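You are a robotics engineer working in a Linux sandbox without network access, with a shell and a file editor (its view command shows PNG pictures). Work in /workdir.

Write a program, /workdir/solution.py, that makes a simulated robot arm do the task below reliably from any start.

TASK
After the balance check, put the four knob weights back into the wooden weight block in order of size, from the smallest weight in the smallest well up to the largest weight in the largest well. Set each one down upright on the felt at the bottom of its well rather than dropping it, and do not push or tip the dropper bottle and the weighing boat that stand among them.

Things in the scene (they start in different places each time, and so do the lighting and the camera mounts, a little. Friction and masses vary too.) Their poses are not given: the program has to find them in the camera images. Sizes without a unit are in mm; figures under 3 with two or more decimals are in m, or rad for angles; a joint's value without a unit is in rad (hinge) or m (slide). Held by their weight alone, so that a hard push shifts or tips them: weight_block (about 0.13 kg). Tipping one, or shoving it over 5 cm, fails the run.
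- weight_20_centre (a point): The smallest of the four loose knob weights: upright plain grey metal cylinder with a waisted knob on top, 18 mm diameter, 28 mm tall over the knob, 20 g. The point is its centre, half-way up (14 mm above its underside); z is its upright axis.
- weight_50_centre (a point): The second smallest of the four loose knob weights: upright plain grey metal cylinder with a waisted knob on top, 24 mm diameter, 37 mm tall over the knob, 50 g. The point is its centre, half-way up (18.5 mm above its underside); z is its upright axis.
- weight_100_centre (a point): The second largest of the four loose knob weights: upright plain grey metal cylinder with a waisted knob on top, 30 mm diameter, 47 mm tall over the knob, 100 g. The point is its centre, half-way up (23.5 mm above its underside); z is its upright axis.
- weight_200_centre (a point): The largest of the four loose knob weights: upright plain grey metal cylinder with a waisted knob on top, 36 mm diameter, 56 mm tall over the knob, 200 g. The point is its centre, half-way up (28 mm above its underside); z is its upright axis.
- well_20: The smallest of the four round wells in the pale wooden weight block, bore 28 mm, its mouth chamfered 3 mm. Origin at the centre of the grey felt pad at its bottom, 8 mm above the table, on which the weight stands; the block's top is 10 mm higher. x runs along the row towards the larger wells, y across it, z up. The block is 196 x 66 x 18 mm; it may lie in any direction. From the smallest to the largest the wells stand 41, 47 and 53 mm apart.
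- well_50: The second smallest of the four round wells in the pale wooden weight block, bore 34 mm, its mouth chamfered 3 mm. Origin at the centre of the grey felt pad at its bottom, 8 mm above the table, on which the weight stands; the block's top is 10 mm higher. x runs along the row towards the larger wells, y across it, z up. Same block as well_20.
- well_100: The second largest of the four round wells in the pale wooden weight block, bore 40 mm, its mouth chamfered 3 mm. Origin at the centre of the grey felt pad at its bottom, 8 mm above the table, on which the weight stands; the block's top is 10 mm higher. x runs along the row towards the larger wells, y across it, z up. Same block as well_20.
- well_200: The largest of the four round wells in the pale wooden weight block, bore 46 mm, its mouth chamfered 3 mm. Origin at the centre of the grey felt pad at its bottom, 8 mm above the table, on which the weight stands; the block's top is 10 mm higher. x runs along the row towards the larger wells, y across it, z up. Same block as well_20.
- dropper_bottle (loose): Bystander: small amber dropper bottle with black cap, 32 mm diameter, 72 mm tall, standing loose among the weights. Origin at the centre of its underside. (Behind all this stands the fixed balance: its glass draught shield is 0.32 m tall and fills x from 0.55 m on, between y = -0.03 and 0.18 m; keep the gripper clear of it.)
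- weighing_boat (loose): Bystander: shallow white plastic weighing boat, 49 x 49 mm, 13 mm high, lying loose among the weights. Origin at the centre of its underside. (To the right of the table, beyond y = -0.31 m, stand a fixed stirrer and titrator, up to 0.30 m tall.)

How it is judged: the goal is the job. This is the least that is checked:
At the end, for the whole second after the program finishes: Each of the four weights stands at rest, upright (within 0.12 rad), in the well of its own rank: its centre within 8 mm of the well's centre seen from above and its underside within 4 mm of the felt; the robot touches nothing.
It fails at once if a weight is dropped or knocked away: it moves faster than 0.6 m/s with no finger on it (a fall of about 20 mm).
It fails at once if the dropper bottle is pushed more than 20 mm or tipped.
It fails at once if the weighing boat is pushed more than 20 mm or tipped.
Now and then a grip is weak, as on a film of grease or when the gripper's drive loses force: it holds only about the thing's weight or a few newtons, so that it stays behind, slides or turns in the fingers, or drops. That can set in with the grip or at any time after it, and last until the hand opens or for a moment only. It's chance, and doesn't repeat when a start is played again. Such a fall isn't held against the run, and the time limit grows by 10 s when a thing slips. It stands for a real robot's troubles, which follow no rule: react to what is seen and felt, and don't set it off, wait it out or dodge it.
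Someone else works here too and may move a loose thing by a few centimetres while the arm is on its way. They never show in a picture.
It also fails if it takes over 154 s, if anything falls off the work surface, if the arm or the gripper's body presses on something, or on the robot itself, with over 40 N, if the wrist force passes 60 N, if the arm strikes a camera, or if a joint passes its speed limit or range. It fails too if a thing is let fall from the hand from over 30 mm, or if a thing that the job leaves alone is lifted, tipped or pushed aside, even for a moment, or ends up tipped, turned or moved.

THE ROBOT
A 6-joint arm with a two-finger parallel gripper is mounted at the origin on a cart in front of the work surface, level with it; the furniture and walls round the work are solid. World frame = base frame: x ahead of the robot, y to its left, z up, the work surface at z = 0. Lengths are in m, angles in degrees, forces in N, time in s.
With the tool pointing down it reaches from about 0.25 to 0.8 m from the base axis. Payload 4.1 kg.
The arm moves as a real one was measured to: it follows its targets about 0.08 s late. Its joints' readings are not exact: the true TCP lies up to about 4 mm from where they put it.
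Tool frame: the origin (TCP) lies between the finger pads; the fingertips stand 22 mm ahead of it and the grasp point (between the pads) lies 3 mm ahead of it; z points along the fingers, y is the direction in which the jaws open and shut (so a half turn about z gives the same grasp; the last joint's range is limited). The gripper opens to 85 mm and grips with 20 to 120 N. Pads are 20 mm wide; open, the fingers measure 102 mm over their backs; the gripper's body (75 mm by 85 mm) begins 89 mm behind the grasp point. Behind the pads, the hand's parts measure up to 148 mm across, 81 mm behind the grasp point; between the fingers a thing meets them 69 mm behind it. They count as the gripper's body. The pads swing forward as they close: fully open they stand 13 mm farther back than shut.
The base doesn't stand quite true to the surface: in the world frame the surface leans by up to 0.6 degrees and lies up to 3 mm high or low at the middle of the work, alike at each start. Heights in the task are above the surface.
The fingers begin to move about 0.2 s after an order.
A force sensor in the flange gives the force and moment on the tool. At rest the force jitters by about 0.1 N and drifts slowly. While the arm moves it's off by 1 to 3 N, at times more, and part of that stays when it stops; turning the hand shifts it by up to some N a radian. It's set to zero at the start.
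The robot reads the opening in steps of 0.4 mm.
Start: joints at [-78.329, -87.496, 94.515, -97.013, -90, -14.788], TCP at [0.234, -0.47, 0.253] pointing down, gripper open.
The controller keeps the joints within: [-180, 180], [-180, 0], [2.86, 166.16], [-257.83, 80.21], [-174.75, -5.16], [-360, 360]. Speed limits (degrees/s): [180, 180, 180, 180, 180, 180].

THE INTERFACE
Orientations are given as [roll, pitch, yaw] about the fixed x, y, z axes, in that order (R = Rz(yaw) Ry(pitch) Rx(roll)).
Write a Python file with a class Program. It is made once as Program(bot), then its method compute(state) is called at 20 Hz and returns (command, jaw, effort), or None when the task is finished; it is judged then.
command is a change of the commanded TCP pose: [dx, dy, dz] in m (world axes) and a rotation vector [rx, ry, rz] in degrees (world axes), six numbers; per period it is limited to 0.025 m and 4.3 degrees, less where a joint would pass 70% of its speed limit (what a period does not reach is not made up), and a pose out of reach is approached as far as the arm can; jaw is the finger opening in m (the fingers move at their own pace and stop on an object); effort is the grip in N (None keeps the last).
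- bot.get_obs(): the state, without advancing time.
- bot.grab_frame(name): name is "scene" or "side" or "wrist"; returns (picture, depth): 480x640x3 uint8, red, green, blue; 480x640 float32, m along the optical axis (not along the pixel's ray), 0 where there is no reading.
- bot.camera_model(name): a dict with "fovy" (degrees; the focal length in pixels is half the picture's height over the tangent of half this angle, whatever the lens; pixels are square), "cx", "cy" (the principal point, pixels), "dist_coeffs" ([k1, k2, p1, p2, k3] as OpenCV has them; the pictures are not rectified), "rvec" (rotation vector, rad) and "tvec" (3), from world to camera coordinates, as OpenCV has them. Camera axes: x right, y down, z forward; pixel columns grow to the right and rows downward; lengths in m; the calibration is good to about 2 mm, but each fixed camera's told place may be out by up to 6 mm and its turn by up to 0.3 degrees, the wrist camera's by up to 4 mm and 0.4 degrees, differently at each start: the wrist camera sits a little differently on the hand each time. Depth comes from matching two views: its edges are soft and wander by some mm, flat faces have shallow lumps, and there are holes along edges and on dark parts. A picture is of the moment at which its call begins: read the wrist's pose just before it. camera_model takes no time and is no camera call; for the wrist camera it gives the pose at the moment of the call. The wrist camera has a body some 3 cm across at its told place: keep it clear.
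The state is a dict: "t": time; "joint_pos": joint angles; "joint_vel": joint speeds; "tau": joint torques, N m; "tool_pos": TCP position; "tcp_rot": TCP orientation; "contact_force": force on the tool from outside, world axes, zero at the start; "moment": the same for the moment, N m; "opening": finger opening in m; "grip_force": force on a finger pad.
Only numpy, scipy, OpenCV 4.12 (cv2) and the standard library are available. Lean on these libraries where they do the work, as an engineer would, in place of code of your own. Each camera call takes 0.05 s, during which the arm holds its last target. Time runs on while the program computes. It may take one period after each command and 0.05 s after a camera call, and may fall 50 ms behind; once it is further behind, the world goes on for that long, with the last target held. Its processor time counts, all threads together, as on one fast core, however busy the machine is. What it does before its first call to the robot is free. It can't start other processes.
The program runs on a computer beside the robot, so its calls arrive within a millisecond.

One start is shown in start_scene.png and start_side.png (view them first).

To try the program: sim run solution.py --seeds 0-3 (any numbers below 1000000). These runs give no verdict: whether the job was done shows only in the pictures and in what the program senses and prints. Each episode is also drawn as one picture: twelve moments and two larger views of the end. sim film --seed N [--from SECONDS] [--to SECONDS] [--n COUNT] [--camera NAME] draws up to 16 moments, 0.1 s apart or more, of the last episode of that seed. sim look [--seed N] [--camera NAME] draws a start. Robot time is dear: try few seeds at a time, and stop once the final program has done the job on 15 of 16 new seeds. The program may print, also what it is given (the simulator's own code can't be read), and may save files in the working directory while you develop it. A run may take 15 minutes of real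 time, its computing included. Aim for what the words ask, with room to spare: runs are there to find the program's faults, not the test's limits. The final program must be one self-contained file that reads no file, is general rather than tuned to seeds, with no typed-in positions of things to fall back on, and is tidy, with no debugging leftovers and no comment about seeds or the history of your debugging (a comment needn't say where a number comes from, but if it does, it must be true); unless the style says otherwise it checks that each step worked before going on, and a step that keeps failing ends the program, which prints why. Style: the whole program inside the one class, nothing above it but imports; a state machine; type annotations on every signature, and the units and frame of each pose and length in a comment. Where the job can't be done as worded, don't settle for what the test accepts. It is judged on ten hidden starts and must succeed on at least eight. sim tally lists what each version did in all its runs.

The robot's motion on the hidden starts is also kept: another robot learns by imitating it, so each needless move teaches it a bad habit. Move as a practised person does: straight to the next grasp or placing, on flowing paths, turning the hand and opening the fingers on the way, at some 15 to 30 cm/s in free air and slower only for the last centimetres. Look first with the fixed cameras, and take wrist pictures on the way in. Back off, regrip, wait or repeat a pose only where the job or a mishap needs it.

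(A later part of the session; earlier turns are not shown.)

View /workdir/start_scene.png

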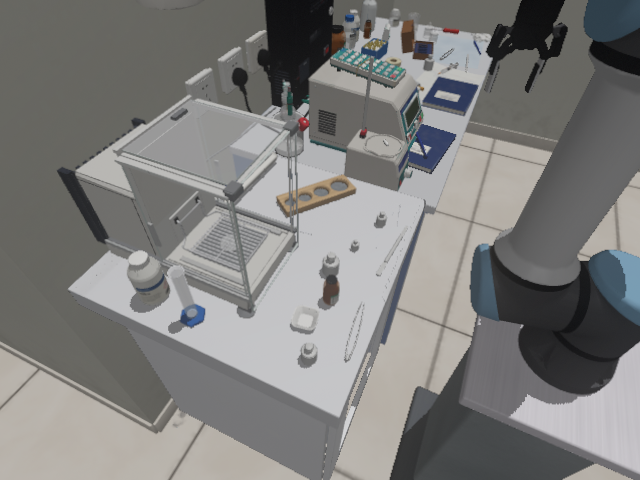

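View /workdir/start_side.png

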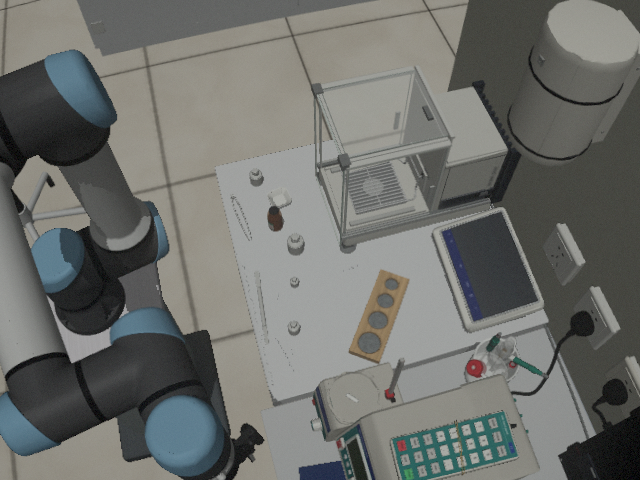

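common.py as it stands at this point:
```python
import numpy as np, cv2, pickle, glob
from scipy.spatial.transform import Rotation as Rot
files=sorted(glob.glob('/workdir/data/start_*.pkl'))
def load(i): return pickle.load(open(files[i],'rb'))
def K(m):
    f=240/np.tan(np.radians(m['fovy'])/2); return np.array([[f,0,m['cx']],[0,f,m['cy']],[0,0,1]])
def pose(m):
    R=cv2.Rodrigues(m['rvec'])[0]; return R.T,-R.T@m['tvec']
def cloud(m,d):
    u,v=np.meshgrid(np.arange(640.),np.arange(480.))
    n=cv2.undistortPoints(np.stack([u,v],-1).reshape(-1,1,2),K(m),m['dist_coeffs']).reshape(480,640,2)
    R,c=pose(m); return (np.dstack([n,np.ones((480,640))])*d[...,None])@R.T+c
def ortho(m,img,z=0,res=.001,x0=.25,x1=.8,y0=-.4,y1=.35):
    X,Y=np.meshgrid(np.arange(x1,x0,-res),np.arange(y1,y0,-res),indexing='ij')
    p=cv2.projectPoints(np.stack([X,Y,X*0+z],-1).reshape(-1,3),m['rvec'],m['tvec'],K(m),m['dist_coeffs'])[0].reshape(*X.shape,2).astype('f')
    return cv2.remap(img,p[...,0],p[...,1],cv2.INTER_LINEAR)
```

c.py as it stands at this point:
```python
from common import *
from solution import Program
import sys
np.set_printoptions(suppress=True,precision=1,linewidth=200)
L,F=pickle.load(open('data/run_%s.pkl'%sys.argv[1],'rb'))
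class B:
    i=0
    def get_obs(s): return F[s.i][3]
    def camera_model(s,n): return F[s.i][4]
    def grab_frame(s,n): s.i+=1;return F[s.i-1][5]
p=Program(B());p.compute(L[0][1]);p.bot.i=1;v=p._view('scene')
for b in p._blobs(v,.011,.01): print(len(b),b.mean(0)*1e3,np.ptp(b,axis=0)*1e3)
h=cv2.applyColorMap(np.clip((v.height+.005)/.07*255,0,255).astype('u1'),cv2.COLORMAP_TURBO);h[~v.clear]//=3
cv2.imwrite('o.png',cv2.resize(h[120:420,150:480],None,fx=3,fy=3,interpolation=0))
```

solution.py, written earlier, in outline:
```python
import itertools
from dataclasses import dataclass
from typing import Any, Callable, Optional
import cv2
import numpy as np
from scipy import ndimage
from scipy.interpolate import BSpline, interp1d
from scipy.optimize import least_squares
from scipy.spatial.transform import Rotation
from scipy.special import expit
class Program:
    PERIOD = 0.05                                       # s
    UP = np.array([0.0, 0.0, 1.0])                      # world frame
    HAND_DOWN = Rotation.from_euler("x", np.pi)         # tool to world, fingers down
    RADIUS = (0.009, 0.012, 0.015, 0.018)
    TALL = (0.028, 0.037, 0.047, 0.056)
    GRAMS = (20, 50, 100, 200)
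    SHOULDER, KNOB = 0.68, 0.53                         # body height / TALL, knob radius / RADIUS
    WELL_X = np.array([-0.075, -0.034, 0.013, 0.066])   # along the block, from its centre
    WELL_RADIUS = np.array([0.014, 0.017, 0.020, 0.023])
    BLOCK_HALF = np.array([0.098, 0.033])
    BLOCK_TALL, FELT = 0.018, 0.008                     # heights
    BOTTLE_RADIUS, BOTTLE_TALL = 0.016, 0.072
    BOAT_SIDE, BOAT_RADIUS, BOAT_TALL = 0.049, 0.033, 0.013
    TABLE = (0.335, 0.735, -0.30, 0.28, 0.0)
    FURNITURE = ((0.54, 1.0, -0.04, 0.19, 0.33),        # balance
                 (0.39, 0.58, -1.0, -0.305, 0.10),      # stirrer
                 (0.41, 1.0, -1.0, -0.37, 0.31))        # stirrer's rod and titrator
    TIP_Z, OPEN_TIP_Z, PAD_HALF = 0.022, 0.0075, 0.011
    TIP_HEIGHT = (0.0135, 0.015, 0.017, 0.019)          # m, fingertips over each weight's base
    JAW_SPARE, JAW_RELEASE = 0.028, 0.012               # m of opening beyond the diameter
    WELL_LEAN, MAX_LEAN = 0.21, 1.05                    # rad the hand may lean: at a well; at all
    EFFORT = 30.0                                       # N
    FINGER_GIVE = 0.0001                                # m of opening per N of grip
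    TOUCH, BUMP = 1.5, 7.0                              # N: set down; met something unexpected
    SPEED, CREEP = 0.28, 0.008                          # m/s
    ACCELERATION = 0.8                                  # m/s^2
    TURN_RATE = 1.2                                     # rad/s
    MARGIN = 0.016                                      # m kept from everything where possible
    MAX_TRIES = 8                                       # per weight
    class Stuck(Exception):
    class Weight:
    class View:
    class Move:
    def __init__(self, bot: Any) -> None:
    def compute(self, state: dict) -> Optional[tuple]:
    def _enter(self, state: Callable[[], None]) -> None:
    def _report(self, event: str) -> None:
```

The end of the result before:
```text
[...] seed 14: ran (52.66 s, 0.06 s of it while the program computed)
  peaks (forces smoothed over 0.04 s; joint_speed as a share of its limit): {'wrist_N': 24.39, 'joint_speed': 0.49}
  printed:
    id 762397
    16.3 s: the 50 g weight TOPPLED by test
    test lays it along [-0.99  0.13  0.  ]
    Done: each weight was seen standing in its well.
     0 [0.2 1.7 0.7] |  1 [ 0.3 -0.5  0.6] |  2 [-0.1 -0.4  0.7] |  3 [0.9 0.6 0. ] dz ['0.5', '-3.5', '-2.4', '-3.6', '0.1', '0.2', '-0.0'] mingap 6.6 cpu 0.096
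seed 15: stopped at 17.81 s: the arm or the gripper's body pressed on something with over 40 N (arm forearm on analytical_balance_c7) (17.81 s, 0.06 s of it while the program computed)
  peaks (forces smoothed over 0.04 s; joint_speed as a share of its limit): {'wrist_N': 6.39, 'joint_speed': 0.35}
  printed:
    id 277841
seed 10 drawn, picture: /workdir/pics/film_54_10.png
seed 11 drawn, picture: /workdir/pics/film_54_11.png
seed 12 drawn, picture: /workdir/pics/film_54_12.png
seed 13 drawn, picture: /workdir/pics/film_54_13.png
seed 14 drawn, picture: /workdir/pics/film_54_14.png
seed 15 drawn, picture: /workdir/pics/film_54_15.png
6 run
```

```bash
cd /workdir; tail -7 data/log_277841.txt | cut -c1-150; for i in 048529 136683 762397; do echo == $i; grep -E 'plan|gap' data/log_$i.txt | awk '$1>8 && $1<40' | paste - - | cut -c1-150; python3 - <<E
import pickle,numpy as np
L=pickle.load(open('data/run_$i.pkl','rb'));F=np.array([l[1]['contact_force'] for l in L])
for k in range(8,len(L)):
    d=F[k]-np.median(F[k-8:k],0)
    if np.linalg.norm(d)>9: print(L[k][0],round(L[k][1]['t'],2),d.round(1),(L[k][1]['tool_pos']*1e3).round(1))
print('drift',(L[-1][2]-L[-1][1]['tool_pos'])*1e3)
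V=np.array([l[1]['joint_vel'] for l in L]);print(abs(V).max(0).round(),L[abs(V).max(1).argmax()][1]['t'])
J=np.array([l[1]['joint_pos'] for l in L]);print(J.min(0).round(),J.max(0).round())
E
done
```

View /workdir/pics/film_54_13.png

```text
14.71   look [429.1  94.9 128.1] seen [2, 3] w [461.3 153.3   5.4]  blk False [ 598.4 -213.7   10.7] boat True
14.91   look [447.1 129.5 118.2] seen [2, 3] w [461.3 153.    4.9]  blk False [ 598.4 -213.7   10.7] boat True
15.16   look [460.4 151.6  92.7] seen [2] w [461.2 153.4   4.5]  blk False [ 598.4 -213.7   10.7] boat True
15.71 _state_grip 2 [461.2 153.4  50.4] open 58.1 gf 0.0 fz -0.1 
16.26  gap 8.3 fixed 16.3
16.26  plan [ 598.4 -213.7   51.2] zmax 0.144 len 0.541 T 2.75 [180.0, 0.0, -104.0]
16.26 _state_carry 2 [461.4 153.4  43.8] open 27.9 gf 31.0 fz 4.5 
== 048529
10.36  gap 9.9 fixed 25.2	10.36  plan [ 567.3 -201.4   48.4] zmax 0.127 len 0.411 T 2.29 [180.0, 0.0, -143.0]
15.76  gap 40.5 fixed 40.5	15.76  plan [432.1  99.7  32.1] zmax 0.138 len 0.125 T 1.26 [180.0, 0.0, -88.0]
17.66  gap 41.9 fixed 41.9	17.66  plan [446.3  85.5  37.3] zmax 0.069 len 0.075 T 1.96 [180.0, 1.0, -178.0]
20.81  gap 43.0 fixed 48.5	20.81  plan [446.5  85.6  32.3] zmax 0.084 len 0.103 T 1.36 [180.0, 0.0, -178.0]
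22.71  gap 16.4 fixed 17.5	22.71  plan [483.1 -90.   34.7] zmax 0.104 len 0.260 T 1.75 [180.0, 0.0, 152.0]
25.51  gap 15.2 fixed 15.2	25.51  plan [496.2 -97.   27.7] zmax 0.116 len 0.455 T 2.73 [-180.0, -45.0, 152.0]
28.86  gap 16.7 fixed 22.0	28.86  plan [ 545.1 -120.5   36.1] zmax 0.075 len 0.116 T 2.07 [180.0, 45.0, -178.0]
31.86  gap 15.9 fixed 15.9	31.86  plan [ 560.  -120.    38.3] zmax 0.080 len 0.112 T 1.71 [180.0, 0.0, -158.0]
34.16  gap 9.9 fixed 18.9	34.16  plan [ 567.7 -201.8   48. ] zmax 0.097 len 0.162 T 1.44 [180.0, 0.0, -158.0]
36.41  gap 18.7 fixed 29.1	36.41  plan [410.8 225.1  43.5] zmax 0.110 len 0.554 T 2.90 [180.0, 0.0, -158.0]
39.91  gap 8.2 fixed 20.1	39.91  plan [ 614.3 -197.7   50.8] zmax 0.122 len 0.568 T 2.89 [180.0, 0.0, -158.0]
_state_release 20.56 [-2.   0.1 10.3] [446.6  85.5  32.3]
_state_release 36.16 [-2.1  2.2 12.4] [ 566.9 -202.1   45.2]
_state_release 36.21 [-3.7  2.2 19.2] [ 567.1 -202.2   45. ]
_state_release 36.26 [-3.8  2.6 18.9] [ 567.2 -202.3   45. ]
_state_release 36.31 [-3.5  2.6 15.3] [ 567.2 -202.3   45. ]
_state_release 36.36 [ 2.  -0.7 -9.5] [ 567.1 -202.2   44.6]
_state_release 36.41 [ 1.9 -0.6 -9.2] [ 566.8 -202.    44. ]
_state_approach 36.46 [ 2.1 -1.2 -9.5] [ 566.7 -202.    43.8]
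_state_approach 36.51 [  2.   -1.1 -10.1] [ 566.6 -202.    43.9]
_state_release 43.36 [-2.8  1.2 10.1] [ 613.1 -198.5   47.5]
_state_release 43.41 [-4.   2.5 17.9] [ 613.4 -198.7   47.3]
_state_release 43.46 [-3.8  1.9 17.2] [ 613.5 -198.7   47.3]
_state_release 43.51 [-3.3  1.2 14.3] [ 613.5 -198.7   47.4]
_state_carry 46.56 [ 0.3  0.1 -9.4] [431.9 -65.2  44.1]
_state_carry 46.61 [  0.   -0.4 -10.5] [431.8 -65.1  48.3]
_state_release 48.86 [-1.6  1.8  8.7] [ 667.2 -195.1   55.1]
_state_release 48.91 [-4.   2.3 16.8] [ 667.4 -195.2   54.9]
_state_release 48.96 [-3.4  2.3 16.3] [ 667.6 -195.3   54.9]
_state_release 49.01 [-3.7  2.  13. ] [ 667.6 -195.3   54.9]
drift [0.58717973 0.28603242 3.35773832]
[ 44.  45.  64. 123.  67.  68.] 30.4083
[ -78. -107.   69. -201. -133.  -15.] [ 21. -48. 145. -66. -60. 182.]
== 136683
9.37  gap 5.2 fixed 8.5	9.37  plan [465.4 -43.6  30.1] zmax 0.152 len 0.265 T 1.96 [-180.0, 0.0, -88.0]
10.97  gap 5.9 fixed 7.8	10.97  plan [465.7 -34.2  29.9] zmax 0.107 len 0.178 T 1.63 [-180.0, 0.0, -96.0]
11.92  gap 12.0 fixed 12.0	11.92  plan [464.9 -41.6  29.9] zmax 0.117 len 0.214 T 1.79 [180.0, 0.0, -103.0]
13.02  gap 6.1 fixed 8.3	13.02  plan [465.6 -42.5  30.1] zmax 0.099 len 0.237 T 1.91 [-180.0, 0.0, -88.0]
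15.52  gap 6.2 fixed 10.4	15.52  plan [452.5 -29.9  34.8] zmax 0.131 len 0.244 T 2.28 [180.0, 0.0, -178.0]
19.07  gap -0.8 fixed 42.4	19.07  plan [452.6 -29.8  29.8] zmax 0.068 len 0.077 T 1.17 [180.0, 0.0, -178.0]
20.77  gap 3.7 fixed 20.7	20.77  plan [462.8 -20.6  34.9] zmax 0.066 len 0.084 T 1.59 [180.0, -0.0, 122.0]
23.57  gap 16.1 fixed 18.0	23.57  plan [453.8  -6.3  29.8] zmax 0.076 len 0.124 T 1.63 [180.0, 45.0, 122.0]
25.77  gap 19.6 fixed 30.2	25.77  plan [419.  -14.3  38.1] zmax 0.075 len 0.099 T 2.01 [180.0, -45.0, 122.0]
29.02  gap 15.7 fixed 23.9	29.02  plan [410.   -0.   38.2] zmax 0.072 len 0.091 T 1.52 [180.0, 0.0, 122.0]
31.12  gap 11.6 fixed 15.0	31.12  plan [ 559.  -132.7   48.6] zmax 0.108 len 0.330 T 2.01 [180.0, 0.0, 132.0]
33.97  gap 15.1 fixed 15.1	33.97  plan [440.   64.2  41.9] zmax 0.101 len 0.355 T 2.14 [180.0, 0.0, 132.0]
36.72  gap 9.9 fixed 23.8	36.72  plan [ 566.4 -173.5   50.2] zmax 0.110 len 0.372 T 2.15 [180.0, 0.0, 132.0]
39.67  gap 19.4 fixed 19.9	39.67  plan [445.7 -77.3  42.4] zmax 0.110 len 0.253 T 1.79 [180.0, 0.0, 132.0]
_state_seat 18.77 [-2.4  0.8 10.8] [452.7 -29.9  29.9]
_state_release 18.82 [-2.5  0.8 11.9] [452.9 -30.   29.9]
_state_release 23.32 [-2.1  0.5 10.1] [463.1 -20.7  30. ]
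_state_seat 28.72 [-0.7 -0.8  9.7] [418.9 -14.2  33.2]
_state_release 28.77 [-0.8 -1.5 12.3] [418.9 -14.2  33.1]
_state_carry 47.42 [-0.2 -0.2 -9. ] [ 404.5 -174.4   46.6]
drift [-0.02589268  0.0206725   1.80775423]
[47. 52. 46. 90. 71. 84.] 26.2167
[ -78. -105.   89. -186. -130.  -15.] [  8. -63. 142. -80. -56. 238.]
== 762397
8.31  gap 19.0 fixed 26.1	8.31  plan [439.3  75.8  40.7] zmax 0.100 len 0.450 T 2.48 [180.0, 0.0, -94.0]
11.41  gap 9.9 fixed 26.0	11.41  plan [ 625.7 -186.9   49.8] zmax 0.112 len 0.435 T 2.38 [-180.0, 0.0, -104.0]
16.81  gap 26.0 fixed 35.4	16.81  plan [431.4  45.5  32.6] zmax 0.139 len 0.127 T 1.27 [-180.0, 0.0, -98.0]
18.71  gap 6.6 fixed 45.2	18.71  plan [418.8  62.   38.3] zmax 0.070 len 0.078 T 2.05 [180.0, -2.0, 172.0]
22.01  gap 32.4 fixed 67.9	22.01  plan [418.3  62.   33.3] zmax 0.085 len 0.103 T 1.35 [180.0, 0.0, 172.0]
23.91  gap 19.3 fixed 77.0	23.91  plan [398.3 136.   37.9] zmax 0.080 len 0.130 T 1.36 [-180.0, 0.0, 142.0]
26.36  gap 17.5 fixed 92.4	26.36  plan [387.3 144.5  29.8] zmax 0.093 len 0.156 T 1.79 [180.0, 45.0, 142.0]
28.71  gap 20.3 fixed 26.0	28.71  plan [415.3  77.1  36.8] zmax 0.079 len 0.129 T 2.10 [-180.0, -45.0, 112.0]
32.01  gap 22.4 fixed 25.8	32.01  plan [410.   90.   40.1] zmax 0.082 len 0.114 T 1.67 [180.0, 0.0, 112.0]
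34.26  gap 9.9 fixed 22.3	34.26  plan [ 625.7 -186.9   49.8] zmax 0.109 len 0.462 T 2.47 [-180.0, 0.0, 92.0]
37.56  gap 17.4 fixed 20.4	37.56  plan [436.1 -64.   42. ] zmax 0.210 len 0.477 T 2.54 [180.0, 0.0, 92.0]
_state_carry 12.46 [-2.1 -0.8 10.1] [438.5  61.3  44.7]
_state_carry 12.51 [-2.5 -2.2 12.2] [438.5  59.7  44.6]
_state_carry 12.56 [-2.6 -2.6 10.5] [438.4  58.   44.5]
_state_carry 12.61 [-2.3 -3.3  8.7] [438.4  56.3  44.3]
_state_carry 12.66 [-1.9 -3.9  9.6] [438.4  54.6  44.1]
_state_carry 13.46 [ -1.1   3.6 -20.2] [437.9  43.3  39.6]
_state_carry 13.51 [ -1.6   3.3 -19.4] [437.4  43.4  39.2]
_state_carry 13.56 [ -1.5   3.3 -19.3] [437.3  43.5  39.2]
_state_carry 13.61 [ -0.8   3.4 -18.8] [437.3  43.5  39.1]
_state_carry 13.66 [-0.8  1.7 -9.7] [437.3  43.5  39.1]
_state_release 21.76 [-2.5  0.2  9. ] [418.9  62.   33.1]
_state_release 31.76 [-1.3 -2.3  9.8] [415.3  77.1  31.6]
drift [-0.03461308  0.02294285  1.80127272]
[52. 61. 46. 87. 73. 86.] 27.6083
[ -78. -112.   86. -186. -131.  -15.] [ 31. -59. 147. -88. -52. 245.]
```

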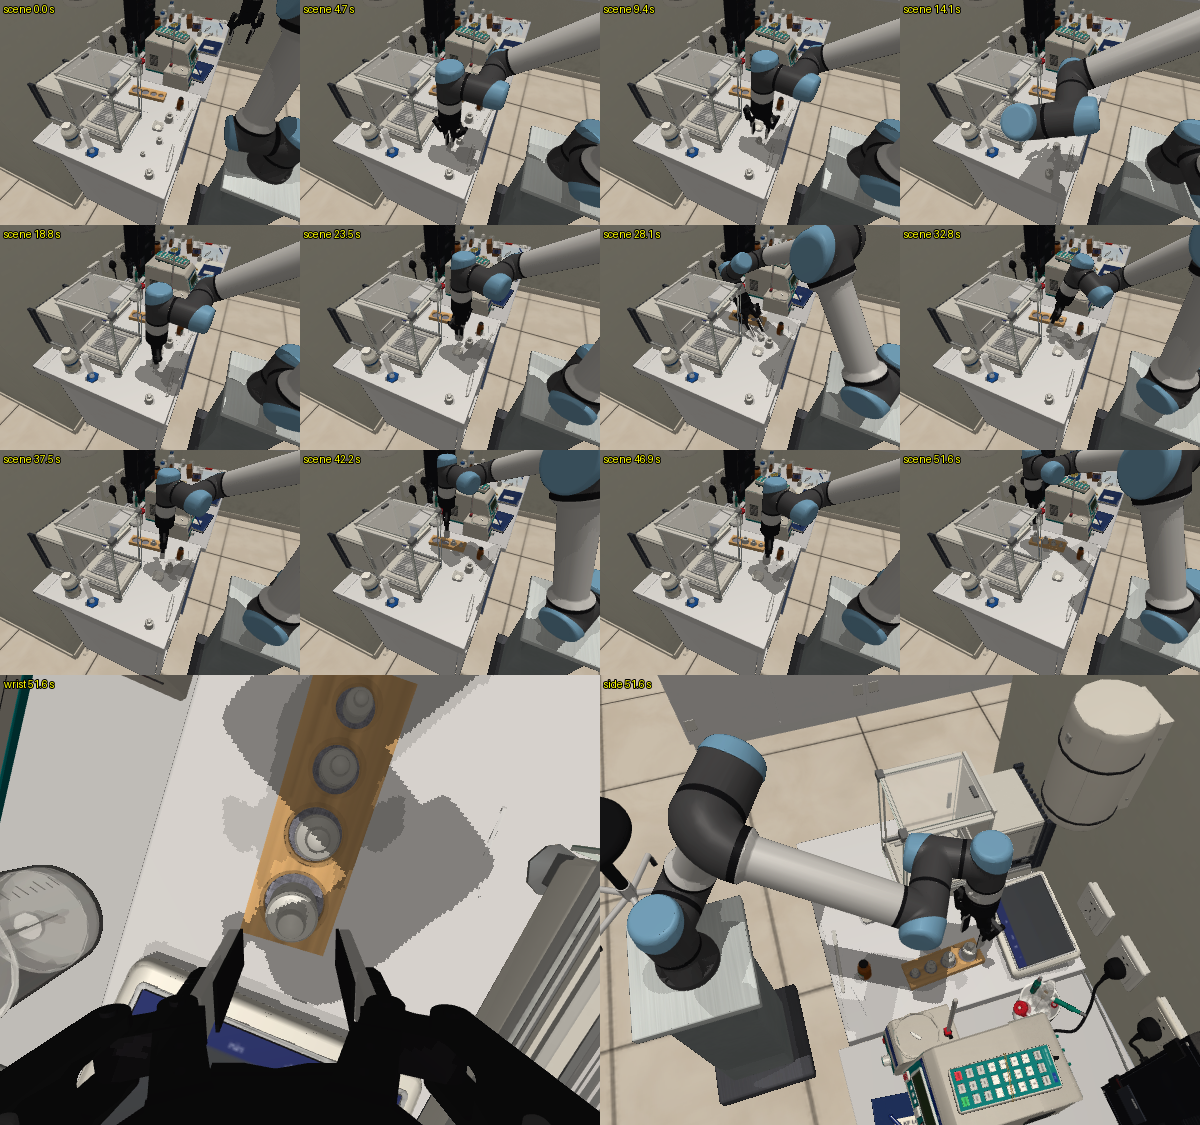

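```bash
cd /workdir; p=$(sim film --seed 15 --from 16.3 --to 17.8 --n 4 --camera scene | cut -d' ' -f2); cp $p o.png; cat > c.py <<'E'
from common import *
from solution import Program
from scipy.spatial import cKDTree
np.set_printoptions(suppress=True,precision=2,linewidth=200)
p=Program(None)
for sg in (1,-1):
    R0=Rot.from_euler('xyz',[180,0,-104],degrees=True);Q=Rot.from_rotvec(R0.apply([0,sg,0])*.75);b=np.array([.461,.153,.005]);pos=b+Q.apply([0,0,.04]);R=Rot.concatenate([Q*R0]);print(pos,p._arm_gap(pos,R)*1e3)
for id,rank in (('136683',0),('107739',0),('762397',1)):
    F=[pickle.load(open(f,'rb')) for f in sorted(glob.glob('data/f_%s_*'%id))]
    class B:
        i=0
        def get_obs(s): return F[s.i][3]
        def camera_model(s,n): return F[s.i][4]
        def grab_frame(s,n): s.i+=1;return F[s.i-1][5]
    p=Program(B());p.compute(F[0][3]);p.rank=rank
    for i,f in enumerate(F):
        if f[0]=='wrist' and f[2]==rank and f[1] in('_state_search','_state_approach') and f[3]['t']>8+7*rank:
            p.bot.i=i;p.obs=f[3];v=p._view('wrist');p._track(v)
            for b in p._blobs(v):
                if p._may_be_lost(b):
                    a=p._fit_toppled(b,rank)
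                    q=v.points[v.clear&~v.wood&(v.height>.005)];q=q[np.isfinite(cKDTree(b[:,:2]).query(q[:,:2],distance_upper_bound=.009)[0])]
                    c=p._fit_toppled(q,rank);print(round(f[3]['t'],1),round(a[0]*1e3,2),a[1]*1e3,a[2],'|',round(c[0]*1e3,2),c[1]*1e3,c[2])
E
python3 c.py
```

View /workdir/o.png

```text
[0.47 0.18 0.03] [-3.51]
[0.45 0.13 0.03] [82.03]
9.1 0.32 [464.6  -29.08  12.51] [ 0.01 -1.    0.06] | 0.64 [465.95 -28.49  13.5 ] [-0.07 -1.   -0.04]
9.4 0.38 [464.97 -30.12  13.25] [ 0.03 -1.   -0.01] | 0.63 [466.81 -28.26  13.57] [-0.14 -0.99 -0.05]
10.7 0.37 [465.88 -29.61  12.62] [-0.08 -1.    0.04] | 0.52 [465.98 -28.78  13.53] [-0.09 -0.99 -0.06]
11.0 0.26 [464.23 -47.6   12.89] [0.11 0.99 0.  ] | 0.47 [466.25 -28.67  13.4 ] [-0.1  -0.99 -0.06]
11.9 0.33 [467.8  -28.46  12.32] [-0.22 -0.98  0.04] | 0.55 [465.91 -28.44  13.08] [-0.06 -1.   -0.05]
12.8 0.28 [466.61 -29.5   12.85] [-0.12 -0.99  0.  ] | 0.91 [467.34 -29.1   13.25] [-0.14 -0.99 -0.05]
13.0 0.34 [465.05 -29.    12.98] [ 0.04 -1.    0.01] | 0.62 [466.88 -28.75  13.79] [-0.11 -0.99 -0.08]
14.0 0.35 [464.22 -28.44  12.26] [ 0.08 -1.    0.02] | 0.53 [466.02 -28.66  12.97] [-0.09 -0.99 -0.06]
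14.3 0.27 [465.25 -28.9   12.67] [ 0.02 -1.    0.01] | 0.44 [465.94 -28.78  13.02] [-0.05 -1.   -0.04]
14.5 0.29 [466.09 -29.33  12.77] [-0.09 -1.    0.01] | 0.46 [466.24 -29.21  13.14] [-0.09 -0.99 -0.04]
19.7 0.22 [466.09 -29.15  12.97] [-1.    0.   -0.01] | 0.46 [466.65 -29.04  13.32] [-1.   -0.   -0.05]
19.8 0.25 [467.13 -28.71  12.78] [-1.   -0.02  0.  ] | 0.42 [466.76 -28.63  12.89] [-1.   -0.03 -0.02]
24.0 0.28 [470.8  -30.16  13.04] [-0.6  0.8  0. ] | 0.52 [470.41 -30.96  13.38] [-0.55  0.83 -0.03]
24.4 0.31 [470.62 -29.58  12.36] [-0.58  0.81  0.06] | 0.55 [470.49 -30.09  13.26] [-0.55  0.83 -0.04]
24.8 0.3 [469.11 -29.    11.26] [-0.53  0.84  0.08] | 0.57 [468.93 -29.35  11.7 ] [-0.52  0.85  0.02]
29.4 0.42 [410.42  -0.45   2.26] [-0.02 -0.01  1.  ] | 0.42 [410.42  -0.45   2.26] [-0.02 -0.01  1.  ]
29.6 0.52 [411.23  -0.48   2.15] [-0.05 -0.01  1.  ] | 0.52 [411.23  -0.48   2.15] [-0.05 -0.01  1.  ]
30.1 0.48 [409.48   1.75   3.26] [ 0.06 -0.09  0.99] | 0.48 [409.48   1.75   3.26] [ 0.06 -0.09  0.99]
8.6 0.35 [433.05 -68.39  11.6 ] [-0.09 -1.    0.04] | 0.69 [431.91 -67.82  12.11] [-0.02 -1.   -0.02]
8.9 0.33 [432.28 -68.16  11.88] [-0.06 -1.    0.02] | 0.6 [432.07 -67.36  12.56] [-0.03 -1.   -0.05]
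9.3 0.3 [431.74 -68.46  12.34] [ 0.01 -1.   -0.03] | 0.56 [432.27 -67.7   12.79] [-0.05 -1.   -0.08]
9.5 0.39 [430.87 -89.42  11.31] [0.1  0.99 0.06] | 0.45 [432.79 -67.85  12.35] [-0.07 -1.   -0.05]
10.0 0.3 [432.13 -68.19  11.86] [-0.07 -1.   -0.  ] | 0.47 [432.17 -67.9   12.04] [-0.06 -1.   -0.03]
10.3 0.27 [432.27 -68.52  11.96] [-0.07 -1.   -0.01] | 0.49 [432.65 -67.68  12.08] [-0.1  -0.99 -0.03]
15.2 0.27 [432.15 -68.59  11.86] [-1.    0.07  0.  ] | 0.46 [432.78 -69.21  12.32] [-0.99  0.11 -0.05]
15.3 0.31 [431.77 -68.1   11.9 ] [-1.    0.04 -0.01] | 0.51 [432.67 -68.27  12.33] [-1.    0.06 -0.05]
19.4 0.25 [500.53 -92.15  12.42] [-0.9  -0.43 -0.02] | 0.42 [501.25 -92.07  12.52] [-0.91 -0.41 -0.03]
19.8 0.31 [500.08 -92.59  13.05] [-0.89 -0.45 -0.03] | 0.55 [500.14 -92.1   13.29] [-0.88 -0.48 -0.05]
20.2 0.4 [498.97 -93.31  12.67] [-0.9  -0.43 -0.01] | 0.78 [498.98 -92.21  13.29] [-0.86 -0.51 -0.06]
25.3 0.41 [469.12 -90.08   1.66] [ 0.02 -0.02  1.  ] | 0.41 [469.12 -90.08   1.66] [ 0.02 -0.02  1.  ]
25.6 0.44 [469.51 -90.8    2.1 ] [0.   0.04 1.  ] | 0.44 [469.51 -90.8    2.1 ] [0.   0.04 1.  ]
26.1 0.45 [470.34 -90.3    2.86] [-0.01  0.    1.  ] | 0.45 [470.34 -90.3    2.86] [-0.01  0.    1.  ]
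16.6 0.48 [433.26  60.42  15.35] [-0.13 -0.99 -0.01] | 0.64 [433.39  60.74  15.59] [-0.12 -0.99 -0.03]
16.8 0.42 [433.35  60.2   16.08] [-0.13 -0.99 -0.03] | 0.65 [433.1   60.49  16.02] [-0.1  -0.99 -0.03]
17.1 0.5 [432.68  60.94  15.51] [-0.08 -1.   -0.01] | 0.64 [432.81  60.8   15.66] [-0.1  -0.99 -0.03]
17.4 0.45 [432.84  60.12  16.14] [-0.12 -0.99 -0.05] | 0.69 [432.87  60.43  16.16] [-0.12 -0.99 -0.05]
17.7 0.45 [432.97  60.07  16.26] [-0.11 -0.99 -0.05] | 0.62 [432.9   60.26  16.22] [-0.1  -0.99 -0.05]
22.7 0.43 [432.61  60.39  15.94] [-0.99  0.13 -0.03] | 0.55 [432.93  60.31  15.92] [-0.99  0.13 -0.03]
22.8 0.44 [432.71  60.48  16.08] [-0.99  0.13 -0.03] | 0.5 [432.7   60.35  16.03] [-0.99  0.14 -0.03]
26.9 0.44 [409.69 127.46  16.51] [-0.79  0.61 -0.02] | 0.56 [409.99 126.73  16.49] [-0.78  0.63 -0.02]
27.3 0.56 [409.06 127.69  16.22] [-0.78  0.63 -0.03] | 0.81 [409.66 127.92  16.29] [-0.8   0.59 -0.03]
27.7 0.71 [408.71 128.36  16.08] [-0.8   0.61 -0.01] | 1.06 [408.65 128.38  15.84] [-0.79  0.61  0.  ]
32.4 0.44 [409.91  90.6    2.69] [-0.01 -0.    1.  ] | 0.44 [409.91  90.6    2.69] [-0.01 -0.    1.  ]
32.7 0.47 [409.97  90.47   2.97] [-0.01 -0.    1.  ] | 0.47 [409.97  90.47   2.97] [-0.01 -0.    1.  ]
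33.2 0.46 [409.59  91.6    3.7 ] [ 0.   -0.02  1.  ] | 0.46 [409.59  91.6    3.7 ] [ 0.   -0.02  1.  ]
```

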